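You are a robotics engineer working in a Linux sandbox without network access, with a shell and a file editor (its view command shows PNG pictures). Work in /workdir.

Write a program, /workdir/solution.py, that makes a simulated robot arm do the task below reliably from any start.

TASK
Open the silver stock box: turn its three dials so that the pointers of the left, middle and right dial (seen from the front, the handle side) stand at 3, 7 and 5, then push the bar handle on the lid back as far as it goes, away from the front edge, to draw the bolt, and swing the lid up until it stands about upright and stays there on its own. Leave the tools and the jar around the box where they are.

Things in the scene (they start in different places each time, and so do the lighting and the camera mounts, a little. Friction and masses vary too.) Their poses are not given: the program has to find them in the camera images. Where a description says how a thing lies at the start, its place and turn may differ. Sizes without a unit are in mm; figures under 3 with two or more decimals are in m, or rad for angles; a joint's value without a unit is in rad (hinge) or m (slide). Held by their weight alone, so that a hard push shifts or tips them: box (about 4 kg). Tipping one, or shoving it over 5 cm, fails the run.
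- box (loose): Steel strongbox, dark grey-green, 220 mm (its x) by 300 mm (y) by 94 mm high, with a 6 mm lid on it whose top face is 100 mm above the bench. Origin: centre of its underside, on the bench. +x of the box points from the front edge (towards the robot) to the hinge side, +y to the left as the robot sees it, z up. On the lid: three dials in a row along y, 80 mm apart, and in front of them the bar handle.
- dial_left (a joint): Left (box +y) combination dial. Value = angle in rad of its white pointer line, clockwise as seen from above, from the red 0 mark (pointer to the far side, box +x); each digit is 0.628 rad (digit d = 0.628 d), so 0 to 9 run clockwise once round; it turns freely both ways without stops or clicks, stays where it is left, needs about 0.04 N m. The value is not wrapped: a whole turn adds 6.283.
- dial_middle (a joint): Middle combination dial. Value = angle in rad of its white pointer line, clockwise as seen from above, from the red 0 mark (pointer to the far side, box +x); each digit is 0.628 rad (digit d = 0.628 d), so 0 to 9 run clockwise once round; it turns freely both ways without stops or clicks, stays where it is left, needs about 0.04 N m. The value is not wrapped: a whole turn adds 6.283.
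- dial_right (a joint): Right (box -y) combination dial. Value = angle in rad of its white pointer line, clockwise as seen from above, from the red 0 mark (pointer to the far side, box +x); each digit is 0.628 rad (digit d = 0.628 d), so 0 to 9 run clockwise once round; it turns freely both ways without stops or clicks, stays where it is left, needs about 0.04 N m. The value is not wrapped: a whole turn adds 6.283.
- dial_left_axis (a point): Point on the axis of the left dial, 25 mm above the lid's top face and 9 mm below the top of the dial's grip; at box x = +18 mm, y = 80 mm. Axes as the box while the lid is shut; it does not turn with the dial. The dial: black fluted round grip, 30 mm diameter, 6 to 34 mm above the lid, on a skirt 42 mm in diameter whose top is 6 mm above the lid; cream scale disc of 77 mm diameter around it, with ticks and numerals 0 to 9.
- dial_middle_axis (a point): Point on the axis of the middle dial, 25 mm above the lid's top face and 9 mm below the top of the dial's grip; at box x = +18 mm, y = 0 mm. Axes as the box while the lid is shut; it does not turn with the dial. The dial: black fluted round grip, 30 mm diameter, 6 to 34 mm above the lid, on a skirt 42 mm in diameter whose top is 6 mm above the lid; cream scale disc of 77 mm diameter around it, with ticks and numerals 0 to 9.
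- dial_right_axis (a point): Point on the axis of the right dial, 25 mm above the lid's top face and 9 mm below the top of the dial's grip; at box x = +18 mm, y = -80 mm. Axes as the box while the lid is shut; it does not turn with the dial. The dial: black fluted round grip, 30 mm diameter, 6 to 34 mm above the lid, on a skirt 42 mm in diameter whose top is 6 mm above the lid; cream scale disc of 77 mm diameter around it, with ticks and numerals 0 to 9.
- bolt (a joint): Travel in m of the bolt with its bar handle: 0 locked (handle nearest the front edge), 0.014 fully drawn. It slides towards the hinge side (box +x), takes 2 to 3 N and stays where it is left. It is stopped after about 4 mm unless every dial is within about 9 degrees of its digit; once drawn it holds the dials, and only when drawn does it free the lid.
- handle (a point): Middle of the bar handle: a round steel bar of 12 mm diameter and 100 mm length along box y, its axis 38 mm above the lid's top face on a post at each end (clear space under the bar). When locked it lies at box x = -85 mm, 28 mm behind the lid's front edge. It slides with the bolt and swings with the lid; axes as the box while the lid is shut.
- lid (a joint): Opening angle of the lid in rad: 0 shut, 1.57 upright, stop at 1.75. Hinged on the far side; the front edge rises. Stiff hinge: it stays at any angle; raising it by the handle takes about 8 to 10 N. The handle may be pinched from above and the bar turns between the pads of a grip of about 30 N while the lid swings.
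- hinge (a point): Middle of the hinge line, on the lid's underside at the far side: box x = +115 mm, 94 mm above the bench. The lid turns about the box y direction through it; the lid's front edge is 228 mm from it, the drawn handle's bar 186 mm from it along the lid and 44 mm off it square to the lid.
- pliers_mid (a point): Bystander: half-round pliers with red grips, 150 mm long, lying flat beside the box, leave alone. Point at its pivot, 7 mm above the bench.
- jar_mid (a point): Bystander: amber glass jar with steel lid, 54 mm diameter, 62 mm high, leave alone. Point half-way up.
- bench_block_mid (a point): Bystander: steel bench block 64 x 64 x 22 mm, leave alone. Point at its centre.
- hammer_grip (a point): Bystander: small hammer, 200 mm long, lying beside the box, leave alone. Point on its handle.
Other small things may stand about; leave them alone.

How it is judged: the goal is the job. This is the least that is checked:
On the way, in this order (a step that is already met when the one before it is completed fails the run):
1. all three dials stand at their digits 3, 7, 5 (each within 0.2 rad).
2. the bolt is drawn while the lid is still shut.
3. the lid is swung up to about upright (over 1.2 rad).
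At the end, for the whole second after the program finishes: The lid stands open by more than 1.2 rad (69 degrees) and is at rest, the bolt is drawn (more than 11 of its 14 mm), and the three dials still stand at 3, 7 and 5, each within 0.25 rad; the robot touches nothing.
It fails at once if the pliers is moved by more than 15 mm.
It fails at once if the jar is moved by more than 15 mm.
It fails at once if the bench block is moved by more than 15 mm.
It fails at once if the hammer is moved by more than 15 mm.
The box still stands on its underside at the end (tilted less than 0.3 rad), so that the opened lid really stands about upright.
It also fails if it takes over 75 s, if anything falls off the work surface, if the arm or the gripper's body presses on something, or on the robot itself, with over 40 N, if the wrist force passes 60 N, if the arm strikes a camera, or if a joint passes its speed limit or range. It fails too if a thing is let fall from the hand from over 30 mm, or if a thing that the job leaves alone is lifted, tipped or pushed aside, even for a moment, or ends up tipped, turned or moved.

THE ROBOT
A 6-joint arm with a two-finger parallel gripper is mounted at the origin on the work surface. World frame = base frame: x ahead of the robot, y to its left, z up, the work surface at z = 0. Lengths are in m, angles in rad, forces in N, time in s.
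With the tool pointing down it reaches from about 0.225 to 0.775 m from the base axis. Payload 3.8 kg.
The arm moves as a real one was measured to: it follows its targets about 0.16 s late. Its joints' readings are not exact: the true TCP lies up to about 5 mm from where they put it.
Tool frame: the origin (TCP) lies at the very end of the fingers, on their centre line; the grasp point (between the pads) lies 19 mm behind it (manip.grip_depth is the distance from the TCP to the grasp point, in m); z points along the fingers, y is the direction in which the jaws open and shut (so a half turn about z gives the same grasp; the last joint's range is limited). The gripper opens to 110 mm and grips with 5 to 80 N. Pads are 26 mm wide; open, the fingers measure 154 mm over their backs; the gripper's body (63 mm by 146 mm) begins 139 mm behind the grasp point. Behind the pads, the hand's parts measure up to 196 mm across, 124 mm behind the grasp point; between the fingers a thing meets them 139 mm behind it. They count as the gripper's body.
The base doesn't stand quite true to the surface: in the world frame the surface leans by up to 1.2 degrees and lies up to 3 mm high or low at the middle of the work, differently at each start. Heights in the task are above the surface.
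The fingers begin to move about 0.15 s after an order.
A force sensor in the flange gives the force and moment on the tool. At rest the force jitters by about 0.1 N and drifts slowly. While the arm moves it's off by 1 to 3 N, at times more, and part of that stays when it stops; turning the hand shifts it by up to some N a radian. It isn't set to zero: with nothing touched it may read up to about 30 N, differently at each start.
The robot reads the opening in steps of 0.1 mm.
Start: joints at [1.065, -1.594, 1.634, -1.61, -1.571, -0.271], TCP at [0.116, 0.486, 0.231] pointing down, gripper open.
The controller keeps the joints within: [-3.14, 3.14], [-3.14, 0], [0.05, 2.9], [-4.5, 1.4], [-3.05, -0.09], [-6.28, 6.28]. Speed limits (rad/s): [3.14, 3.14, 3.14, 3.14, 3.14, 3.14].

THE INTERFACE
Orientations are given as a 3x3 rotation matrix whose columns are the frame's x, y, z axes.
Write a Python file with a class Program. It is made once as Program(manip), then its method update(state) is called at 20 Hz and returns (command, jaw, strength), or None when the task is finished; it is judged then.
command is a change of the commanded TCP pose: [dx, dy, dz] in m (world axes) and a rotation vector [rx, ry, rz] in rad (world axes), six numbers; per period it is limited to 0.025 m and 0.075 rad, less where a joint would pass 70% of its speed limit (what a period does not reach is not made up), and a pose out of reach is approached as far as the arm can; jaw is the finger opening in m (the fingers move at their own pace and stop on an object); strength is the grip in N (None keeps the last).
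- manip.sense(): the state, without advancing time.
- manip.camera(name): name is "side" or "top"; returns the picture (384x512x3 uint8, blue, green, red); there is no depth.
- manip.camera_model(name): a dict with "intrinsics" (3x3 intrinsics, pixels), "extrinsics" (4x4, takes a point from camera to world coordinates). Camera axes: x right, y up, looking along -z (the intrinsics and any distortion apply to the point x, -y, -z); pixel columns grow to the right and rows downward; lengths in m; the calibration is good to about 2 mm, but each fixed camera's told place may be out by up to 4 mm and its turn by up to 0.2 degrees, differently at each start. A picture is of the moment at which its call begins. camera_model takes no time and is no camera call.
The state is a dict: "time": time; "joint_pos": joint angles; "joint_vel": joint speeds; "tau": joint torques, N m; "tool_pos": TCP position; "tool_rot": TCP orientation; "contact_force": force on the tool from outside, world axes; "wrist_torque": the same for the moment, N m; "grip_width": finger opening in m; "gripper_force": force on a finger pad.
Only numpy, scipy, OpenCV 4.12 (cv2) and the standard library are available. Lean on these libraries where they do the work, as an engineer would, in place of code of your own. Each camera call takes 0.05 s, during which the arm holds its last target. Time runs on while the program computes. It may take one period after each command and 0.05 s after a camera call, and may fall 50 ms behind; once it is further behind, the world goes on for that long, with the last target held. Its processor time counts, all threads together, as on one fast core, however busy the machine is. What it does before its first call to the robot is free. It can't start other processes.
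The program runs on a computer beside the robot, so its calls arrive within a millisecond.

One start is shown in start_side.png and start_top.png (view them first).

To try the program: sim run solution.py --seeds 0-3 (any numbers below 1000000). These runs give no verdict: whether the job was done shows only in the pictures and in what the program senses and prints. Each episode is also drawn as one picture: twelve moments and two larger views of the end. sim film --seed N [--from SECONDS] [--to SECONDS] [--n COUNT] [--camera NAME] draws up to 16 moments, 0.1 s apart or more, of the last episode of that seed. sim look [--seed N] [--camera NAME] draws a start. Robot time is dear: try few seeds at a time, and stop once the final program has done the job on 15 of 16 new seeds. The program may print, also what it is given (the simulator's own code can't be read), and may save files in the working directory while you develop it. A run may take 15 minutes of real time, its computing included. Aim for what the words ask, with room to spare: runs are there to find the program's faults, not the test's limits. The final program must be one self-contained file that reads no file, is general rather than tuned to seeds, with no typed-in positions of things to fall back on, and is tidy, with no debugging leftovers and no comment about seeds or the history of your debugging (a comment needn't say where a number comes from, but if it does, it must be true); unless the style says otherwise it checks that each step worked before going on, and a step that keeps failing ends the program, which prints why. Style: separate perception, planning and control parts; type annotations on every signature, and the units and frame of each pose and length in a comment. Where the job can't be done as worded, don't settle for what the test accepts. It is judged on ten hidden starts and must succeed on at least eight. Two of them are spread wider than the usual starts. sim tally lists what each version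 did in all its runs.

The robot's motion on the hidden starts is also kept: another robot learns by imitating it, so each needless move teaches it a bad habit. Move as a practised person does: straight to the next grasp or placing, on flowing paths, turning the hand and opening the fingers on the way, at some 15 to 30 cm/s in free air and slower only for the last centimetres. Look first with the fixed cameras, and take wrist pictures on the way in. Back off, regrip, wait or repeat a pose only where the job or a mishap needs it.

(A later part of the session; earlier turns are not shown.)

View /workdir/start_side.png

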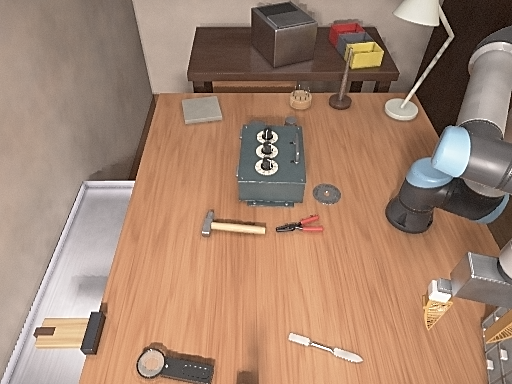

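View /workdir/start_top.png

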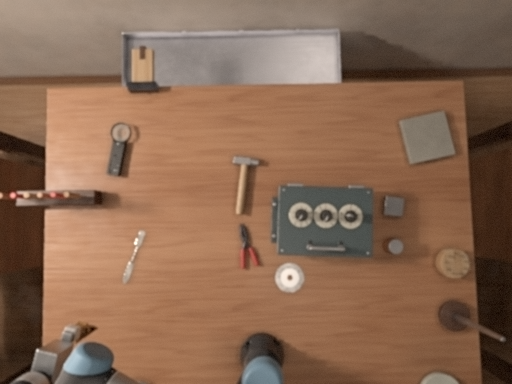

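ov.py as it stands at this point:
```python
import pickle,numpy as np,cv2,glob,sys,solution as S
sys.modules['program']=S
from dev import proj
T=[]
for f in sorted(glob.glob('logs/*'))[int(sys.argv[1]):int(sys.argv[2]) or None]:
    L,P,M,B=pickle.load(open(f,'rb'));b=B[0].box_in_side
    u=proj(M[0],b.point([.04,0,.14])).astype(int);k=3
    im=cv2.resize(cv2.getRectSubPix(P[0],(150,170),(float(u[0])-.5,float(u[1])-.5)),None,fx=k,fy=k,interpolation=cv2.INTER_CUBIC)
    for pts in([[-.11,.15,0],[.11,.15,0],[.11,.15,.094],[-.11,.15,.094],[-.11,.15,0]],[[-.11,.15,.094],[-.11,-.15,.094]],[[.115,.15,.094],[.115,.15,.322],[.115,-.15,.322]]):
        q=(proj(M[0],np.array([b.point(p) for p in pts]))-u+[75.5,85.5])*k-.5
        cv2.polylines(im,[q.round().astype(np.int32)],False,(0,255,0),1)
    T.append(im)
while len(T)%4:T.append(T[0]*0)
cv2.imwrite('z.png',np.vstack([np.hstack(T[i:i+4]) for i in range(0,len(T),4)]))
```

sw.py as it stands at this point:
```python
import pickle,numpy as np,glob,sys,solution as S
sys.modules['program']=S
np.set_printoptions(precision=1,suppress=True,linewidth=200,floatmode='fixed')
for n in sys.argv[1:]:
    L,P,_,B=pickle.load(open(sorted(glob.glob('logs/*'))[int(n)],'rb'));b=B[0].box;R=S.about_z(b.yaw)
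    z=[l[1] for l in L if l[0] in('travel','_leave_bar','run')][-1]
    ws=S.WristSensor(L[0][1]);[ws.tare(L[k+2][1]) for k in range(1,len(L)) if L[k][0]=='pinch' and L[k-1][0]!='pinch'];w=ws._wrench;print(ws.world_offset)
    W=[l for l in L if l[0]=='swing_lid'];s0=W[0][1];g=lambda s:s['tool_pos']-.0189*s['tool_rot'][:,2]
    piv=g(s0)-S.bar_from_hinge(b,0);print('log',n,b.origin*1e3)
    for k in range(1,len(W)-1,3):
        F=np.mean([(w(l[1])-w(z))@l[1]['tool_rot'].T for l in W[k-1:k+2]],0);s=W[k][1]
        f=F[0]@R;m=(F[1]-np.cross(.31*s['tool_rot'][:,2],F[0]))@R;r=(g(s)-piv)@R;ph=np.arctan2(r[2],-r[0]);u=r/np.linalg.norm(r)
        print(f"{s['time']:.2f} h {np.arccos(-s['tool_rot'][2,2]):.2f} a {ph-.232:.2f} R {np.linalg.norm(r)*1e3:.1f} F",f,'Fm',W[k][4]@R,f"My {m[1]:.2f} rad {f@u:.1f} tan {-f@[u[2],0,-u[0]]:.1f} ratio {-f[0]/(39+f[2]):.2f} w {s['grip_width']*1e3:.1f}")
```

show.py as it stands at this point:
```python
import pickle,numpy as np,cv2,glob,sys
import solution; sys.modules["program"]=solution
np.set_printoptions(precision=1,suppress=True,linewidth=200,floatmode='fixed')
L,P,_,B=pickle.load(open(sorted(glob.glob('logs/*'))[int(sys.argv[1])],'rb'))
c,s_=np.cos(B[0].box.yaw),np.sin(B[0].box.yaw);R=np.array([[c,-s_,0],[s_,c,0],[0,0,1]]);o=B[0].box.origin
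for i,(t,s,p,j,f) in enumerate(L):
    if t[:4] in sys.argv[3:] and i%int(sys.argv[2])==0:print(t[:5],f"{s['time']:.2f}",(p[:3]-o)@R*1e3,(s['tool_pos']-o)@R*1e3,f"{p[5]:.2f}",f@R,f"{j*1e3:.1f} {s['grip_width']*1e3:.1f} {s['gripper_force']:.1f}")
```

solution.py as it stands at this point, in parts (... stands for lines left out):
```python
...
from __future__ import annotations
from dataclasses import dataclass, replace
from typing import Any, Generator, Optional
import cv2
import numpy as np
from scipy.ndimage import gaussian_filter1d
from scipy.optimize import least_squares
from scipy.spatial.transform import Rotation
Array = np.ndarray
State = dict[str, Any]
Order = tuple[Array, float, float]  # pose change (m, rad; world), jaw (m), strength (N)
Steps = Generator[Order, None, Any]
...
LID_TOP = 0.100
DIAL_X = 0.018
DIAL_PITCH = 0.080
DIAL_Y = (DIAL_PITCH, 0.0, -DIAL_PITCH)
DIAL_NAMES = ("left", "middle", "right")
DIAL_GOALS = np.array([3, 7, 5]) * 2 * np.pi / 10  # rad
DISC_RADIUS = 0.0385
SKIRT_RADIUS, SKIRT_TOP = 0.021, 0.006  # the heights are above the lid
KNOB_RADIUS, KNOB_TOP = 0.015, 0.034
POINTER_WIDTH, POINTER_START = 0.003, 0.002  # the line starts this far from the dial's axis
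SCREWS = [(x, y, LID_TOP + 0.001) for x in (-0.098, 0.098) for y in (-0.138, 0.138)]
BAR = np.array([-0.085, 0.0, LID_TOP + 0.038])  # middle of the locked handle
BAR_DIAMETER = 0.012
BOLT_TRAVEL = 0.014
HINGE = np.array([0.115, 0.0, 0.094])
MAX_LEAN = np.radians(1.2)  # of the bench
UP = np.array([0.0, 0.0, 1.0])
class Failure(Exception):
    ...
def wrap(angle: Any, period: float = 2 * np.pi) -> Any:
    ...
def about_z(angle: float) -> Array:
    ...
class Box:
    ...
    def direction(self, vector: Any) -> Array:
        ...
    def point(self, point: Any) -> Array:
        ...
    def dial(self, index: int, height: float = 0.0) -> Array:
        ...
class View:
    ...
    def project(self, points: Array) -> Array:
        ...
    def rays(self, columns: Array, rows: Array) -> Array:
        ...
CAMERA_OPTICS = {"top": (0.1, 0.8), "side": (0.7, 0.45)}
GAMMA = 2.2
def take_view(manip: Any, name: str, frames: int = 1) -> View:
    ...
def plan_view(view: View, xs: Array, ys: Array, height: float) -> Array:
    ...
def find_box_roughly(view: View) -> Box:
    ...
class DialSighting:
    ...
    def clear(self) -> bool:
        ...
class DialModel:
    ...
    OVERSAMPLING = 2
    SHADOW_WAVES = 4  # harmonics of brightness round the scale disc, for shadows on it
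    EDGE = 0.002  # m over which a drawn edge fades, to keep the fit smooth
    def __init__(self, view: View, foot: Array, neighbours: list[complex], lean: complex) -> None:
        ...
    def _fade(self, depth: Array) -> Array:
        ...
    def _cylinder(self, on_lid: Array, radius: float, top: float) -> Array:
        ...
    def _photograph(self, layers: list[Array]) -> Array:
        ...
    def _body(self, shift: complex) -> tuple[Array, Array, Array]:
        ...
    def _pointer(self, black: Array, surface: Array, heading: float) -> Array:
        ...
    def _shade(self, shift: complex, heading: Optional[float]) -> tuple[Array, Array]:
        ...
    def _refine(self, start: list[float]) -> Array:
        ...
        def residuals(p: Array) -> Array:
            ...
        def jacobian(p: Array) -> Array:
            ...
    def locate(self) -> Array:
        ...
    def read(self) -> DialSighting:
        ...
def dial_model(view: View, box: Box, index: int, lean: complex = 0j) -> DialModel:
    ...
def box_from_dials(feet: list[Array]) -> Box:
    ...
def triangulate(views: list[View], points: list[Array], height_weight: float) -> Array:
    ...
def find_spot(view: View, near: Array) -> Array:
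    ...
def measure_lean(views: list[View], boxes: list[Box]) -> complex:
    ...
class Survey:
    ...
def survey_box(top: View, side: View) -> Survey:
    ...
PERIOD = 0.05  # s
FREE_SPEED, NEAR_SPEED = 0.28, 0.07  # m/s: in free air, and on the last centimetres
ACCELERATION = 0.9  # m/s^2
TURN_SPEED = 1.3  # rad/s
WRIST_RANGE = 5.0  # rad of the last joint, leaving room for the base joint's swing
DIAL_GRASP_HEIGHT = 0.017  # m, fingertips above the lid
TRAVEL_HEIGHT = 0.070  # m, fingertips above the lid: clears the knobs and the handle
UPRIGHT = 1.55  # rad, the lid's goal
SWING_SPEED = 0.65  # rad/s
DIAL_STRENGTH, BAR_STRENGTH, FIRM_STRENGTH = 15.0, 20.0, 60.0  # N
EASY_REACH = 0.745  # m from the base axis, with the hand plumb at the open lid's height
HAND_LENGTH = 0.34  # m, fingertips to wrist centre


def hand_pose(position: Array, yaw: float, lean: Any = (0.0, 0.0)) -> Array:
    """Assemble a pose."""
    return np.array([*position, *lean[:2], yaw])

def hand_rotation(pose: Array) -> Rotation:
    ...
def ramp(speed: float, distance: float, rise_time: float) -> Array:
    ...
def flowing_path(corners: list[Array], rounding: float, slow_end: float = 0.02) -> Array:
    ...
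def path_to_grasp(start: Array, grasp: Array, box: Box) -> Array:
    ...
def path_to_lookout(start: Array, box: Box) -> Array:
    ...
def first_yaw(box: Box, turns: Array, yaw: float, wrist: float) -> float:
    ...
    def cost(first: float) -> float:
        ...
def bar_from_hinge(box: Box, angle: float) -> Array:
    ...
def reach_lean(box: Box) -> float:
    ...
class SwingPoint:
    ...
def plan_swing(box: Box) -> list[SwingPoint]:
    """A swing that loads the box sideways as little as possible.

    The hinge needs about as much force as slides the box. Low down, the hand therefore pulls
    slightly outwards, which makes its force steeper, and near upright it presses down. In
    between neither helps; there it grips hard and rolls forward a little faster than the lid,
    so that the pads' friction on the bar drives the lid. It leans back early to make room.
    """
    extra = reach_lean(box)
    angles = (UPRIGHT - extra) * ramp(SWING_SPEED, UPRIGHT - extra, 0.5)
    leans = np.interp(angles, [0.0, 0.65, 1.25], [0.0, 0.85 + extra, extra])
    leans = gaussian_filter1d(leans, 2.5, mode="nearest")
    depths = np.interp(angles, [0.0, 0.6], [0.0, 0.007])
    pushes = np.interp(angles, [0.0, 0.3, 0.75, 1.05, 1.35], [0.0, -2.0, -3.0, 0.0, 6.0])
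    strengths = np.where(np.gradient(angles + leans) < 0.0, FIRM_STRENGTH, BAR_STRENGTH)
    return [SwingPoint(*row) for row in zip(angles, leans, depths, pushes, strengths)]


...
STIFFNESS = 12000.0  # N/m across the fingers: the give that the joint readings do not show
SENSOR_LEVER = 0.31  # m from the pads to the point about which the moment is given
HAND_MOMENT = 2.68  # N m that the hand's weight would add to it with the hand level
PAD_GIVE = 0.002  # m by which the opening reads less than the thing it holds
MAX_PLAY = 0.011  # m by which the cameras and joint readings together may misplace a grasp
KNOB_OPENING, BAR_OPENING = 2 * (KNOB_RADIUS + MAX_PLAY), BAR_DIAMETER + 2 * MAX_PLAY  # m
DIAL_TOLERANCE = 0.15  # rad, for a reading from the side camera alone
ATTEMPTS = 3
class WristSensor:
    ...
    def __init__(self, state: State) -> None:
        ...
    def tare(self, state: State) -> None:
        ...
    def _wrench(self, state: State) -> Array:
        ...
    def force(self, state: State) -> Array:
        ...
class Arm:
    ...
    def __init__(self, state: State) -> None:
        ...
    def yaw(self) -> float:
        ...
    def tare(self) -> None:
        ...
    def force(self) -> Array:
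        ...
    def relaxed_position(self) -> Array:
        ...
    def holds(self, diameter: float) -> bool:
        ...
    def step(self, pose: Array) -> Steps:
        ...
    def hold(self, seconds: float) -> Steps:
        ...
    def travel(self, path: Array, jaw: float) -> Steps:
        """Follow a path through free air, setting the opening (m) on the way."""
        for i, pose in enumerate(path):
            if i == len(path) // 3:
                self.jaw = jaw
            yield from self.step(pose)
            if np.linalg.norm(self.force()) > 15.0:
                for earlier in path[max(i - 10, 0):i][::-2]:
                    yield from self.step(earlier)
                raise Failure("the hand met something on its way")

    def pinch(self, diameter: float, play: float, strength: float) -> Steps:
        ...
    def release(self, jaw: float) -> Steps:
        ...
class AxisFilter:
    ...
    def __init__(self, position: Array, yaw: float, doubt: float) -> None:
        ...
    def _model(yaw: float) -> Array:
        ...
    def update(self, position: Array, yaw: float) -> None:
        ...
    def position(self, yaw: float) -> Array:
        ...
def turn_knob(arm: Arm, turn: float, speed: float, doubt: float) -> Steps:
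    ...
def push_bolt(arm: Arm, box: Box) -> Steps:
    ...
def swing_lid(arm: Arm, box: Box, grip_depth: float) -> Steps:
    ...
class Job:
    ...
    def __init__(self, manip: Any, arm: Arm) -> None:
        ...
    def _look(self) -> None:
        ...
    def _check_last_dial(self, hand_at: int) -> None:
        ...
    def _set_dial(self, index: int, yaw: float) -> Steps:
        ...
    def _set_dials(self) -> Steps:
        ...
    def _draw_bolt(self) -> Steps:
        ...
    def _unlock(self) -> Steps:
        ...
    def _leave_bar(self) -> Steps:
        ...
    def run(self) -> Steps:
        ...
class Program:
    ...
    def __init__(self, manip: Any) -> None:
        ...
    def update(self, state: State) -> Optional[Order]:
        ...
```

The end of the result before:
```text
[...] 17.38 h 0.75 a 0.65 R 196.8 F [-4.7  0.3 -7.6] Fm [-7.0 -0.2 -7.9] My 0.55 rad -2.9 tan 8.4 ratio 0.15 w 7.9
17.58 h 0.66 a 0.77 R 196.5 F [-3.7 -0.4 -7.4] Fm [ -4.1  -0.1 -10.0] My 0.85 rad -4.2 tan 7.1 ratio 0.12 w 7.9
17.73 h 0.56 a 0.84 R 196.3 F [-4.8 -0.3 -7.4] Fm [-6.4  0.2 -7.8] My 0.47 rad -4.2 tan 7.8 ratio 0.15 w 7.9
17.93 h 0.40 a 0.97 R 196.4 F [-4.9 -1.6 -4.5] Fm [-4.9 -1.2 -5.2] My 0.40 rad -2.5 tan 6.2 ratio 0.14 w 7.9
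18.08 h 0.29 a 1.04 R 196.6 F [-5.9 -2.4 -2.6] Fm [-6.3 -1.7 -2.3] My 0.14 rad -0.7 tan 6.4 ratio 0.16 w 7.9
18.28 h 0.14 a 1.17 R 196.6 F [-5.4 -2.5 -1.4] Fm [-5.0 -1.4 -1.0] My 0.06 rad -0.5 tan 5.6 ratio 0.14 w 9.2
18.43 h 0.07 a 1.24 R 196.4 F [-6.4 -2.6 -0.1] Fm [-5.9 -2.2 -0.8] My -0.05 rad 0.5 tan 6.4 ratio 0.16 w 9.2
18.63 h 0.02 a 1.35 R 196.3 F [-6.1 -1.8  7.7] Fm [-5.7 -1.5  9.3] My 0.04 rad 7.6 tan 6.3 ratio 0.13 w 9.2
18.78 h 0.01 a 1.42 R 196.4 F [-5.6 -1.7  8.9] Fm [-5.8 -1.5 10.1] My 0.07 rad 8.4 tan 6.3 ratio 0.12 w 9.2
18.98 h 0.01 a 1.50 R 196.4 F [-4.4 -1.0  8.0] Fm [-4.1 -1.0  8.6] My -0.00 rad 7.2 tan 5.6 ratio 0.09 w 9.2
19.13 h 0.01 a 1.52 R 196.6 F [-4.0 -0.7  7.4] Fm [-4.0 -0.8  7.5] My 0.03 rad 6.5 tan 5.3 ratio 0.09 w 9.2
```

```bash
cd /workdir; python3 - <<'E'
s=open('solution.py').read()
def R(a,b):
    global s
    assert a in s,a
    s=s.replace(a,b)
R('''    leans = np.interp(angles, [0.0, 0.65, 1.25], [0.0, 0.85 + extra, extra])
''','''    room = np.linalg.norm(box.origin[:2]) - WRIST_KEEP_OUT
    lean_back = np.arcsin(np.clip(room / HAND_LENGTH, 0.4, 0.75))
    leans = np.interp(angles, [0.0, 1.5 - lean_back, 1.25], [0.0, lean_back + extra, extra])
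''')
R('''    strengths = np.where(np.gradient(angles + leans) < 0.0, FIRM_STRENGTH, BAR_STRENGTH)
''','''    driving = np.roll(np.gradient(angles + leans) < 0.0, 2)  # the wrist follows late
    strengths = np.where(driving, FIRM_STRENGTH, BAR_STRENGTH)
''')
R("HAND_LENGTH =","WRIST_KEEP_OUT = 0.23  # m, the wrist centre's least distance from the base axis\nHAND_LENGTH =")
R("path[max(i - 10, 0):i][::-2]","path[max(i - 10, 0):i][::-1]")
open('solution.py','w').write(s)
E
sed -i 's/EVERY=6/EVERY=999/' dbg5.py
rm logs/*; cat solution.py dbg.py dbg5.py > e.py; sim run e.py --seeds 20-23 |grep -v picture; python3 ov.py 0 0; sim film --seed 20 --from 13 --to 20 --n 12
```

View /workdir/z.png

```text
seed 20: ran (21.37 s, 0.33 s of it while the program computed)
  peaks (forces smoothed over 0.04 s; joint_speed as a share of its limit): {'wrist_N': 12.42, 'joint_speed': 0.42}
  printed:
    Dials set, bolt drawn, lid up.
    /workdir/logs/1799215744825883779.pkl box [ 0.527 -0.065  0.   ] 0.26 [3.4  3.25 3.95] end 0.0
    checks [(-0.072, 0.22, 0.61), (-0.054, 0.26, 1.01)]
    trave@0.0:1.2 pinch@3.4:6.5 turn_@4.5:3.7 relea@6.5:0.7 trave@6.7:1.9 pinch@7.8:1.0 turn_@8.5:0.8 relea@9.7:0.4 trave@9.9:1.4 pinch@11.0:0.8 turn_@11.7:0.5 relea@12.7:0.4 trave@12.9:1.4 pinch@14.2:0.7 push_@14.9:5.1 swing@16.0:10.8 relea@19.0:4.4 trave@19.2:0.2 _leav@19.7:0.1 run@19.9:0.0 minelbow 0.84
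    slide [(15.97, 0)] 0
seed 21: ran (21.12 s, 0.37 s of it while the program computed)
  peaks (forces smoothed over 0.04 s; joint_speed as a share of its limit): {'wrist_N': 11.0, 'joint_speed': 0.42}
  printed:
    Dials set, bolt drawn, lid up.
    /workdir/logs/1799215746340113463.pkl box [0.491 0.109 0.001] -0.37 [3.45 3.03 3.72] end 0.0
    checks [(0.019, 0.18, 1.14), (-0.007, 0.23, 0.91)]
    trave@0.0:1.6 pinch@3.1:4.6 turn_@4.2:1.6 relea@6.2:1.0 trave@6.4:2.2 pinch@7.5:1.2 turn_@8.2:0.5 relea@9.7:0.6 trave@9.9:1.8 pinch@11.0:1.1 turn_@11.7:0.8 relea@12.5:0.4 trave@12.7:1.5 pinch@14.0:1.4 push_@14.6:3.7 swing@15.7:9.6 relea@18.8:4.3 trave@19.0:0.2 _leav@19.5:0.1 run@19.7:0.1 minelbow 1.0
    slide [(15.72, 0)] 0
seed 22: ran (21.62 s, 0.33 s of it while the program computed)
  peaks (forces smoothed over 0.04 s; joint_speed as a share of its limit): {'wrist_N': 11.23, 'joint_speed': 0.51}
  printed:
    Dials set, bolt drawn, lid up.
    /workdir/logs/1799215747203790965.pkl box [ 0.595  0.028 -0.001] 0.06 [3.37 3.06 4.06] end 0.01
    checks [(-0.082, 0.22, 1.19), (0.006, 0.28, 1.08)]
    trave@0.0:1.7 pinch@3.4:0.7 turn_@4.5:0.9 relea@6.4:0.7 trave@6.6:1.8 pinch@7.7:1.2 turn_@8.4:1.4 relea@9.8:0.9 trave@10.0:2.0 pinch@11.1:1.1 turn_@11.8:0.5 relea@12.9:0.6 trave@13.1:1.7 pinch@14.4:0.9 push_@15.1:4.8 swing@16.2:11.4 relea@19.3:4.4 trave@19.5:0.2 _leav@20.0:0.2 run@20.2:0.2 minelbow 0.42
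    slide [(16.23, 0)] 0
seed 23: ran (22.19 s, 0.34 s of it while the program computed)
  peaks (forces smoothed over 0.04 s; joint_speed as a share of its limit): {'wrist_N': 10.97, 'joint_speed': 0.5}
  printed:
    Dials set, bolt drawn, lid up.
    /workdir/logs/1799215747528596516.pkl box [0.595 0.116 0.   ] -0.11 [3.43 3.17 4.95] end 0.02
    checks [(0.013, 0.17, 0.95), (-0.042, 0.22, 0.99)]
    trave@0.0:1.4 pinch@3.3:6.2 turn_@4.4:1.6 relea@6.4:0.5 trave@6.6:1.6 pinch@7.7:0.8 turn_@8.4:0.8 relea@9.7:0.3 trave@9.9:1.3 pinch@11.0:0.6 turn_@11.7:0.7 relea@13.5:0.5 trave@13.7:1.9 pinch@15.0:1.5 push_@15.6:4.3 swing@16.8:9.6 relea@19.8:4.3 trave@20.0:0.1 _leav@20.5:0.1 run@20.7:0.0 minelbow 0.39
    slide [(16.79, 0)] 4
4 run
picture: /workdir/pics/part_0_20.png
```

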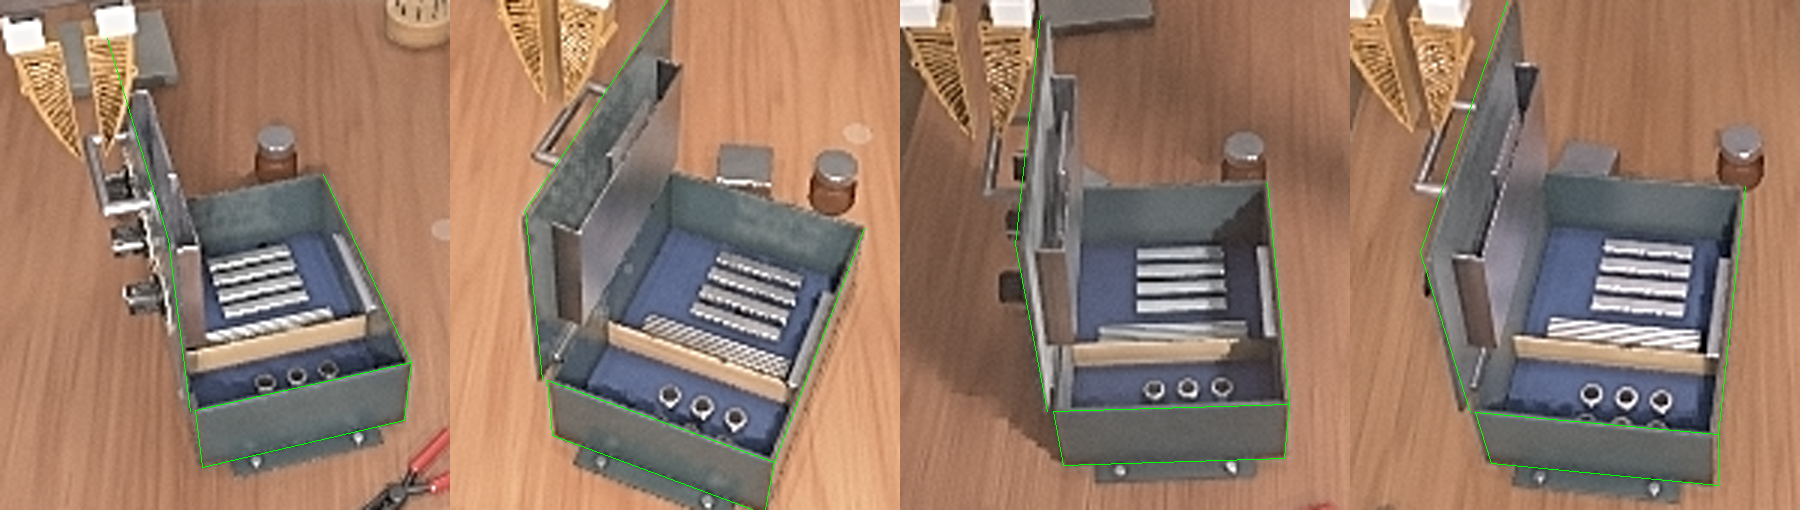

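View /workdir/pics/part_0_20.png

```bash
cd /workdir; cat > inj.py <<'E'

_sb2=survey_box
def survey_box(a,b):
    r=_sb2(a,b)
    return replace(r,dials=r.dials+[.35,0,.35]) if len(_B)==1 else r
EASY_REACH=0.66
E
rm logs/*; cat solution.py dbg.py dbg5.py inj.py > e2.py; sim run e2.py --seeds 23; python3 sw.py 0;  python3 show.py 0 1 push | head -30
```

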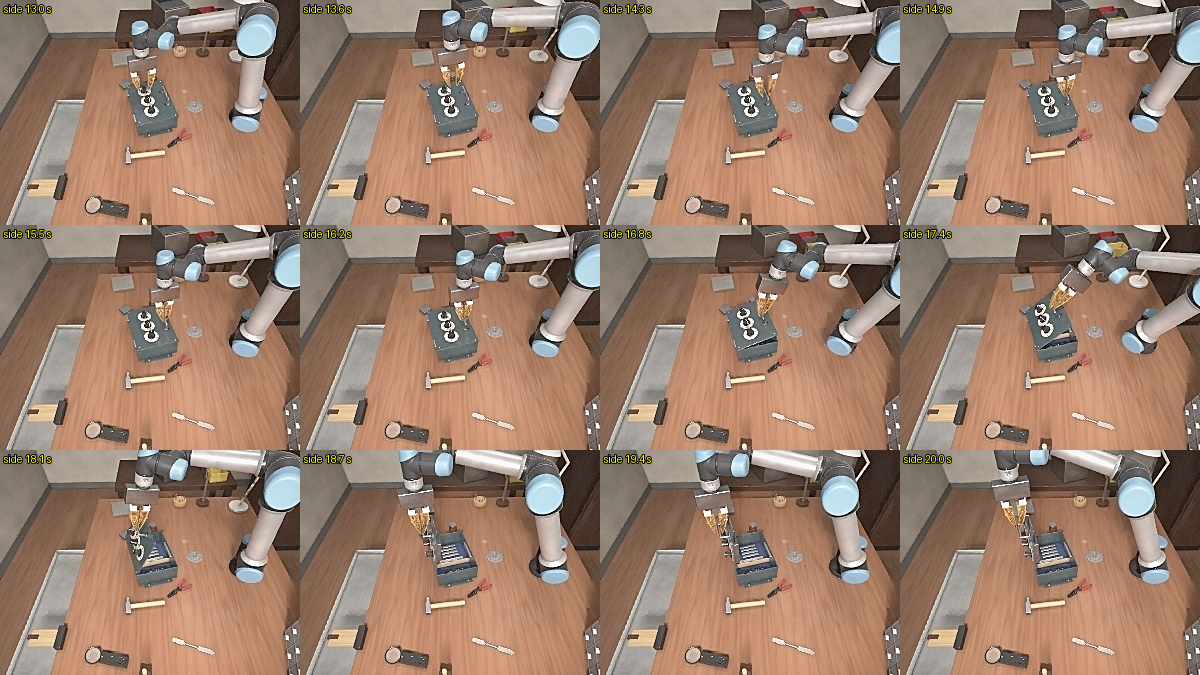

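```text
seed 23: ran (39.65 s, 0.7 s of it while the program computed)
  peaks (forces smoothed over 0.04 s; joint_speed as a share of its limit): {'wrist_N': 11.04, 'joint_speed': 0.54}
  printed:
    The left dial is 0.32 rad off; turning it again.
    Looking again, as the bolt stops after 4 mm.
    Dials set, bolt drawn, lid up.
    /workdir/logs/1799215829110133934.pkl box [0.595 0.116 0.   ] -0.11 [3.43 3.17 4.95] end 0.18
    checks [(-0.316, 0.17, 1.05), (-0.046, 0.23, 1.03), (-0.01, 0.26, 1.09), (0.009, 0.21, 1.1), (-0.072, 0.23, 1.51), (-0.025, 0.22, 0.83), (-0.27, 0.2, 1.4), (-0.316, 0.18, 0.95), (0.0, 0.24, 0.91)]
    trave@0.0:1.1 pinch@3.3:4.3 turn_@4.4:2.7 relea@6.8:0.7 trave@7.0:1.7 pinch@8.1:0.9 turn_@8.8:1.0 relea@10.1:0.4 trave@10.3:1.3 pinch@11.4:0.8 turn_@12.1:1.0 relea@14.2:0.6 trave@14.4:1.1 pinch@17.3:0.3 turn_@17.9:0.3 relea@18.5:0.1 trave@18.7:1.1 pinch@20.0:1.7 push_@20.7:10.7 relea@21.4:7.0 trave@21.6:1.0 _unlo@23.5:0.9 trave@23.7:1.0 pinch@26.4:4.1 turn_@27.5:2.4 relea@27.8:1.2 trave@28.0:1.1 pinch@29.1:0.5 turn_@30.2:2.1 relea@30.9:0.3 trave@31.1:1.1 pinch@32.4:1.1 push_@33.5:2.4 swing@34.5:9.3 relea@37.3:5.1 trave@37.5:0.8 _leav@38.0:0.6 run@38.2:0.6 minelbow 0.98
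    slide [(34.55, 1)] 9
seed 23 drawn, picture: /workdir/pics/film_37_23.png
1 run
[-24.7   8.9   0.0]
log 0 [595.5 115.9   0.3]
34.65 h 0.00 a 0.00 R 191.0 F [-7.2 -1.1  5.4] Fm [-9.2 -1.3  6.9] My 0.11 rad 8.3 tan -3.6 ratio 0.16 w 9.2
34.80 h 0.01 a 0.00 R 191.6 F [ 1.0  1.4 -6.5] Fm [ 2.4  1.5 -8.1] My 0.06 rad -2.5 tan 6.1 ratio -0.03 w 9.2
34.95 h 0.06 a 0.02 R 192.4 F [  1.8   1.5 -11.0] Fm [  2.1   2.0 -11.1] My 0.20 rad -4.5 tan 10.2 ratio -0.07 w 9.2
35.10 h 0.15 a 0.09 R 192.3 F [-2.1  0.1 -9.6] Fm [-2.4  0.9 -9.1] My 0.13 rad -1.0 tan 9.7 ratio 0.07 w 9.2
35.25 h 0.29 a 0.18 R 192.4 F [-2.6 -0.3 -8.6] Fm [-2.8  0.2 -8.9] My 0.23 rad -1.0 tan 8.9 ratio 0.09 w 9.2
35.40 h 0.43 a 0.27 R 193.1 F [-6.4 -0.1 -8.2] Fm [-5.6 -0.2 -7.9] My -0.26 rad 1.6 tan 10.2 ratio 0.21 w 9.2
35.55 h 0.59 a 0.37 R 194.1 F [-7.1  0.5 -7.2] Fm [-5.3  0.0 -5.9] My -0.47 rad 1.8 tan 10.0 ratio 0.22 w 9.2
35.70 h 0.74 a 0.46 R 195.2 F [-6.4  0.1 -8.4] Fm [-4.9  0.1 -6.2] My -0.64 rad -0.5 tan 10.6 ratio 0.21 w 9.2
35.85 h 0.86 a 0.55 R 196.7 F [-6.1  0.4 -7.9] Fm [-4.8  0.7 -6.2] My -0.49 rad -1.3 tan 9.9 ratio 0.20 w 9.2
36.00 h 0.91 a 0.64 R 197.4 F [-8.7  0.2 -7.4] Fm [-6.9  0.5 -4.3] My -0.89 rad -0.1 tan 11.4 ratio 0.28 w 9.2
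36.15 h 0.85 a 0.74 R 196.9 F [-6.7 -1.0 -8.2] Fm [-5.5 -0.5 -6.1] My -0.57 rad -3.1 tan 10.1 ratio 0.22 w 8.0
36.30 h 0.73 a 0.85 R 196.9 F [-6.0 -0.9 -7.4] Fm [-4.2 -0.5 -6.2] My -0.50 rad -3.7 tan 8.8 ratio 0.19 w 8.0
36.45 h 0.60 a 0.95 R 197.5 F [-6.7 -0.5 -3.5] Fm [-5.7 -0.2 -2.1] My -0.34 rad -0.7 tan 7.6 ratio 0.19 w 8.0
36.60 h 0.46 a 1.05 R 198.3 F [-7.1  0.3 -0.4] Fm [-5.4 -0.1  0.5] My -0.41 rad 1.6 tan 6.9 ratio 0.18 w 8.0
36.75 h 0.33 a 1.15 R 199.2 F [-7.0 -0.3  2.0] Fm [-5.3  0.2  3.2] My -0.33 rad 3.3 tan 6.5 ratio 0.17 w 8.0
36.90 h 0.24 a 1.25 R 199.7 F [-6.3  0.3  6.3] Fm [-6.1  0.5  6.6] My 0.10 rad 6.8 tan 5.6 ratio 0.14 w 9.2
37.05 h 0.20 a 1.32 R 200.1 F [-5.3 -0.1  9.0] Fm [-5.2  0.3  9.1] My 0.14 rad 9.1 tan 5.1 ratio 0.11 w 9.2
37.20 h 0.19 a 1.35 R 200.4 F [-5.5 -0.1  9.0] Fm [-5.0 -0.1  9.4] My 0.02 rad 8.9 tan 5.6 ratio 0.11 w 9.2
push_ 20.69 [-84.7   3.3 119.1] [-85.4   3.3 119.0] -1.68 [-1.9 -0.1  1.3] 0.0 9.2 20.0
push_ 20.74 [-83.7   3.3 119.1] [-85.4   3.3 119.0] -1.68 [-0.8 -0.0  0.3] 0.0 9.2 20.0
push_ 20.79 [-82.7   3.3 119.1] [-85.4   3.3 119.0] -1.68 [-2.1 -0.1  1.0] 0.0 9.2 20.0
push_ 20.84 [-81.7   3.3 119.1] [-85.1   3.3 119.0] -1.68 [-2.2 -0.2  1.1] 0.0 9.2 20.0
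push_ 20.89 [-80.7   3.3 119.1] [-84.5   3.3 119.1] -1.68 [-2.2 -0.3  1.6] 0.0 9.2 20.0
push_ 20.94 [-79.7   3.3 119.1] [-83.7   3.3 119.1] -1.68 [-2.2 -0.2  1.8] 0.0 9.2 20.0
push_ 20.99 [-78.7   3.3 119.1] [-82.8   3.3 119.1] -1.68 [-2.2 -0.2  1.7] 0.0 9.2 20.0
push_ 21.04 [-77.7   3.3 119.1] [-81.8   3.3 119.1] -1.68 [-2.2 -0.3  2.2] 0.0 9.2 20.0
push_ 21.09 [-78.4   3.3 119.1] [-81.0   3.3 119.1] -1.68 [-7.0 -0.5  5.0] 0.0 9.2 20.0
push_ 21.14 [-79.7   3.3 119.1] [-80.4   3.3 119.0] -1.68 [-10.7  -0.7   7.6] 0.0 9.2 20.0
push_ 21.19 [-81.0   3.3 119.1] [-79.7   3.3 119.1] -1.68 [-6.5  0.0  4.6] 0.0 9.2 20.0
push_ 21.24 [-82.4   3.3 119.1] [-79.5   3.4 119.1] -1.68 [-5.6  0.0  4.6] 0.0 9.2 20.0
push_ 21.29 [-83.7   3.3 119.1] [-79.7   3.4 119.1] -1.68 [-2.1  0.4  2.2] 0.0 9.2 20.0
push_ 21.34 [-85.0   3.3 119.1] [-80.3   3.4 119.1] -1.68 [ 2.0  1.1 -0.1] 0.0 9.2 20.0
push_ 21.39 [-85.7   3.3 119.1] [-81.2   3.4 119.1] -1.68 [ 2.3  1.2 -0.9] 0.0 9.2 20.0
push_ 33.50 [-83.2   3.1 119.0] [-84.4   3.1 119.0] -1.68 [-1.7 -0.1  1.0] 0.0 9.5 14.1
push_ 33.55 [-82.2   3.1 119.0] [-84.4   3.1 119.0] -1.68 [-1.8 -0.1  0.9] 0.0 9.2 20.0
push_ 33.60 [-81.2   3.1 119.0] [-84.3   3.1 119.0] -1.68 [-2.2 -0.3  1.4] 0.0 9.2 20.0
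push_ 33.65 [-80.2   3.1 119.0] [-83.8   3.0 119.0] -1.68 [-2.2 -0.5  0.8] 0.0 9.2 20.0
push_ 33.70 [-79.2   3.1 119.0] [-83.1   3.0 119.0] -1.68 [-2.2 -0.6  0.8] 0.0 9.2 20.0
push_ 33.75 [-78.2   3.1 119.0] [-82.3   3.0 119.0] -1.68 [-2.2 -0.6  1.1] 0.0 9.2 20.0
push_ 33.80 [-77.2   3.1 119.0] [-81.3   3.0 119.0] -1.68 [-2.3 -0.7  1.1] 0.0 9.2 20.0
push_ 33.85 [-76.2   3.1 119.0] [-80.4   3.0 119.0] -1.68 [-2.3 -0.7  1.0] 0.0 9.2 20.0
push_ 33.90 [-75.2   3.1 119.0] [-79.4   3.0 119.0] -1.68 [-2.3 -0.7  1.3] 0.0 9.2 20.0
push_ 33.95 [-74.2   3.1 119.0] [-78.4   3.0 119.1] -1.68 [-2.3 -0.7  1.5] 0.0 9.2 20.0
push_ 34.00 [-73.2   3.1 119.0] [-77.4   3.0 119.1] -1.68 [-2.3 -0.7  1.6] 0.0 9.2 20.0
push_ 34.05 [-72.2   3.1 119.0] [-76.4   3.0 119.1] -1.68 [-2.3 -0.7  2.2] 0.0 9.2 20.0
push_ 34.10 [-71.2   3.1 119.0] [-75.4   3.0 119.1] -1.68 [-2.2 -0.8  2.3] 0.0 9.2 20.0
push_ 34.15 [-71.0   3.1 119.0] [-74.4   3.0 119.1] -1.68 [-2.3 -0.7  2.0] 0.0 9.2 20.0
push_ 34.20 [-70.7   3.1 119.0] [-73.4   3.0 119.1] -1.68 [-2.2 -0.8  2.5] 0.0 9.2 20.0
```

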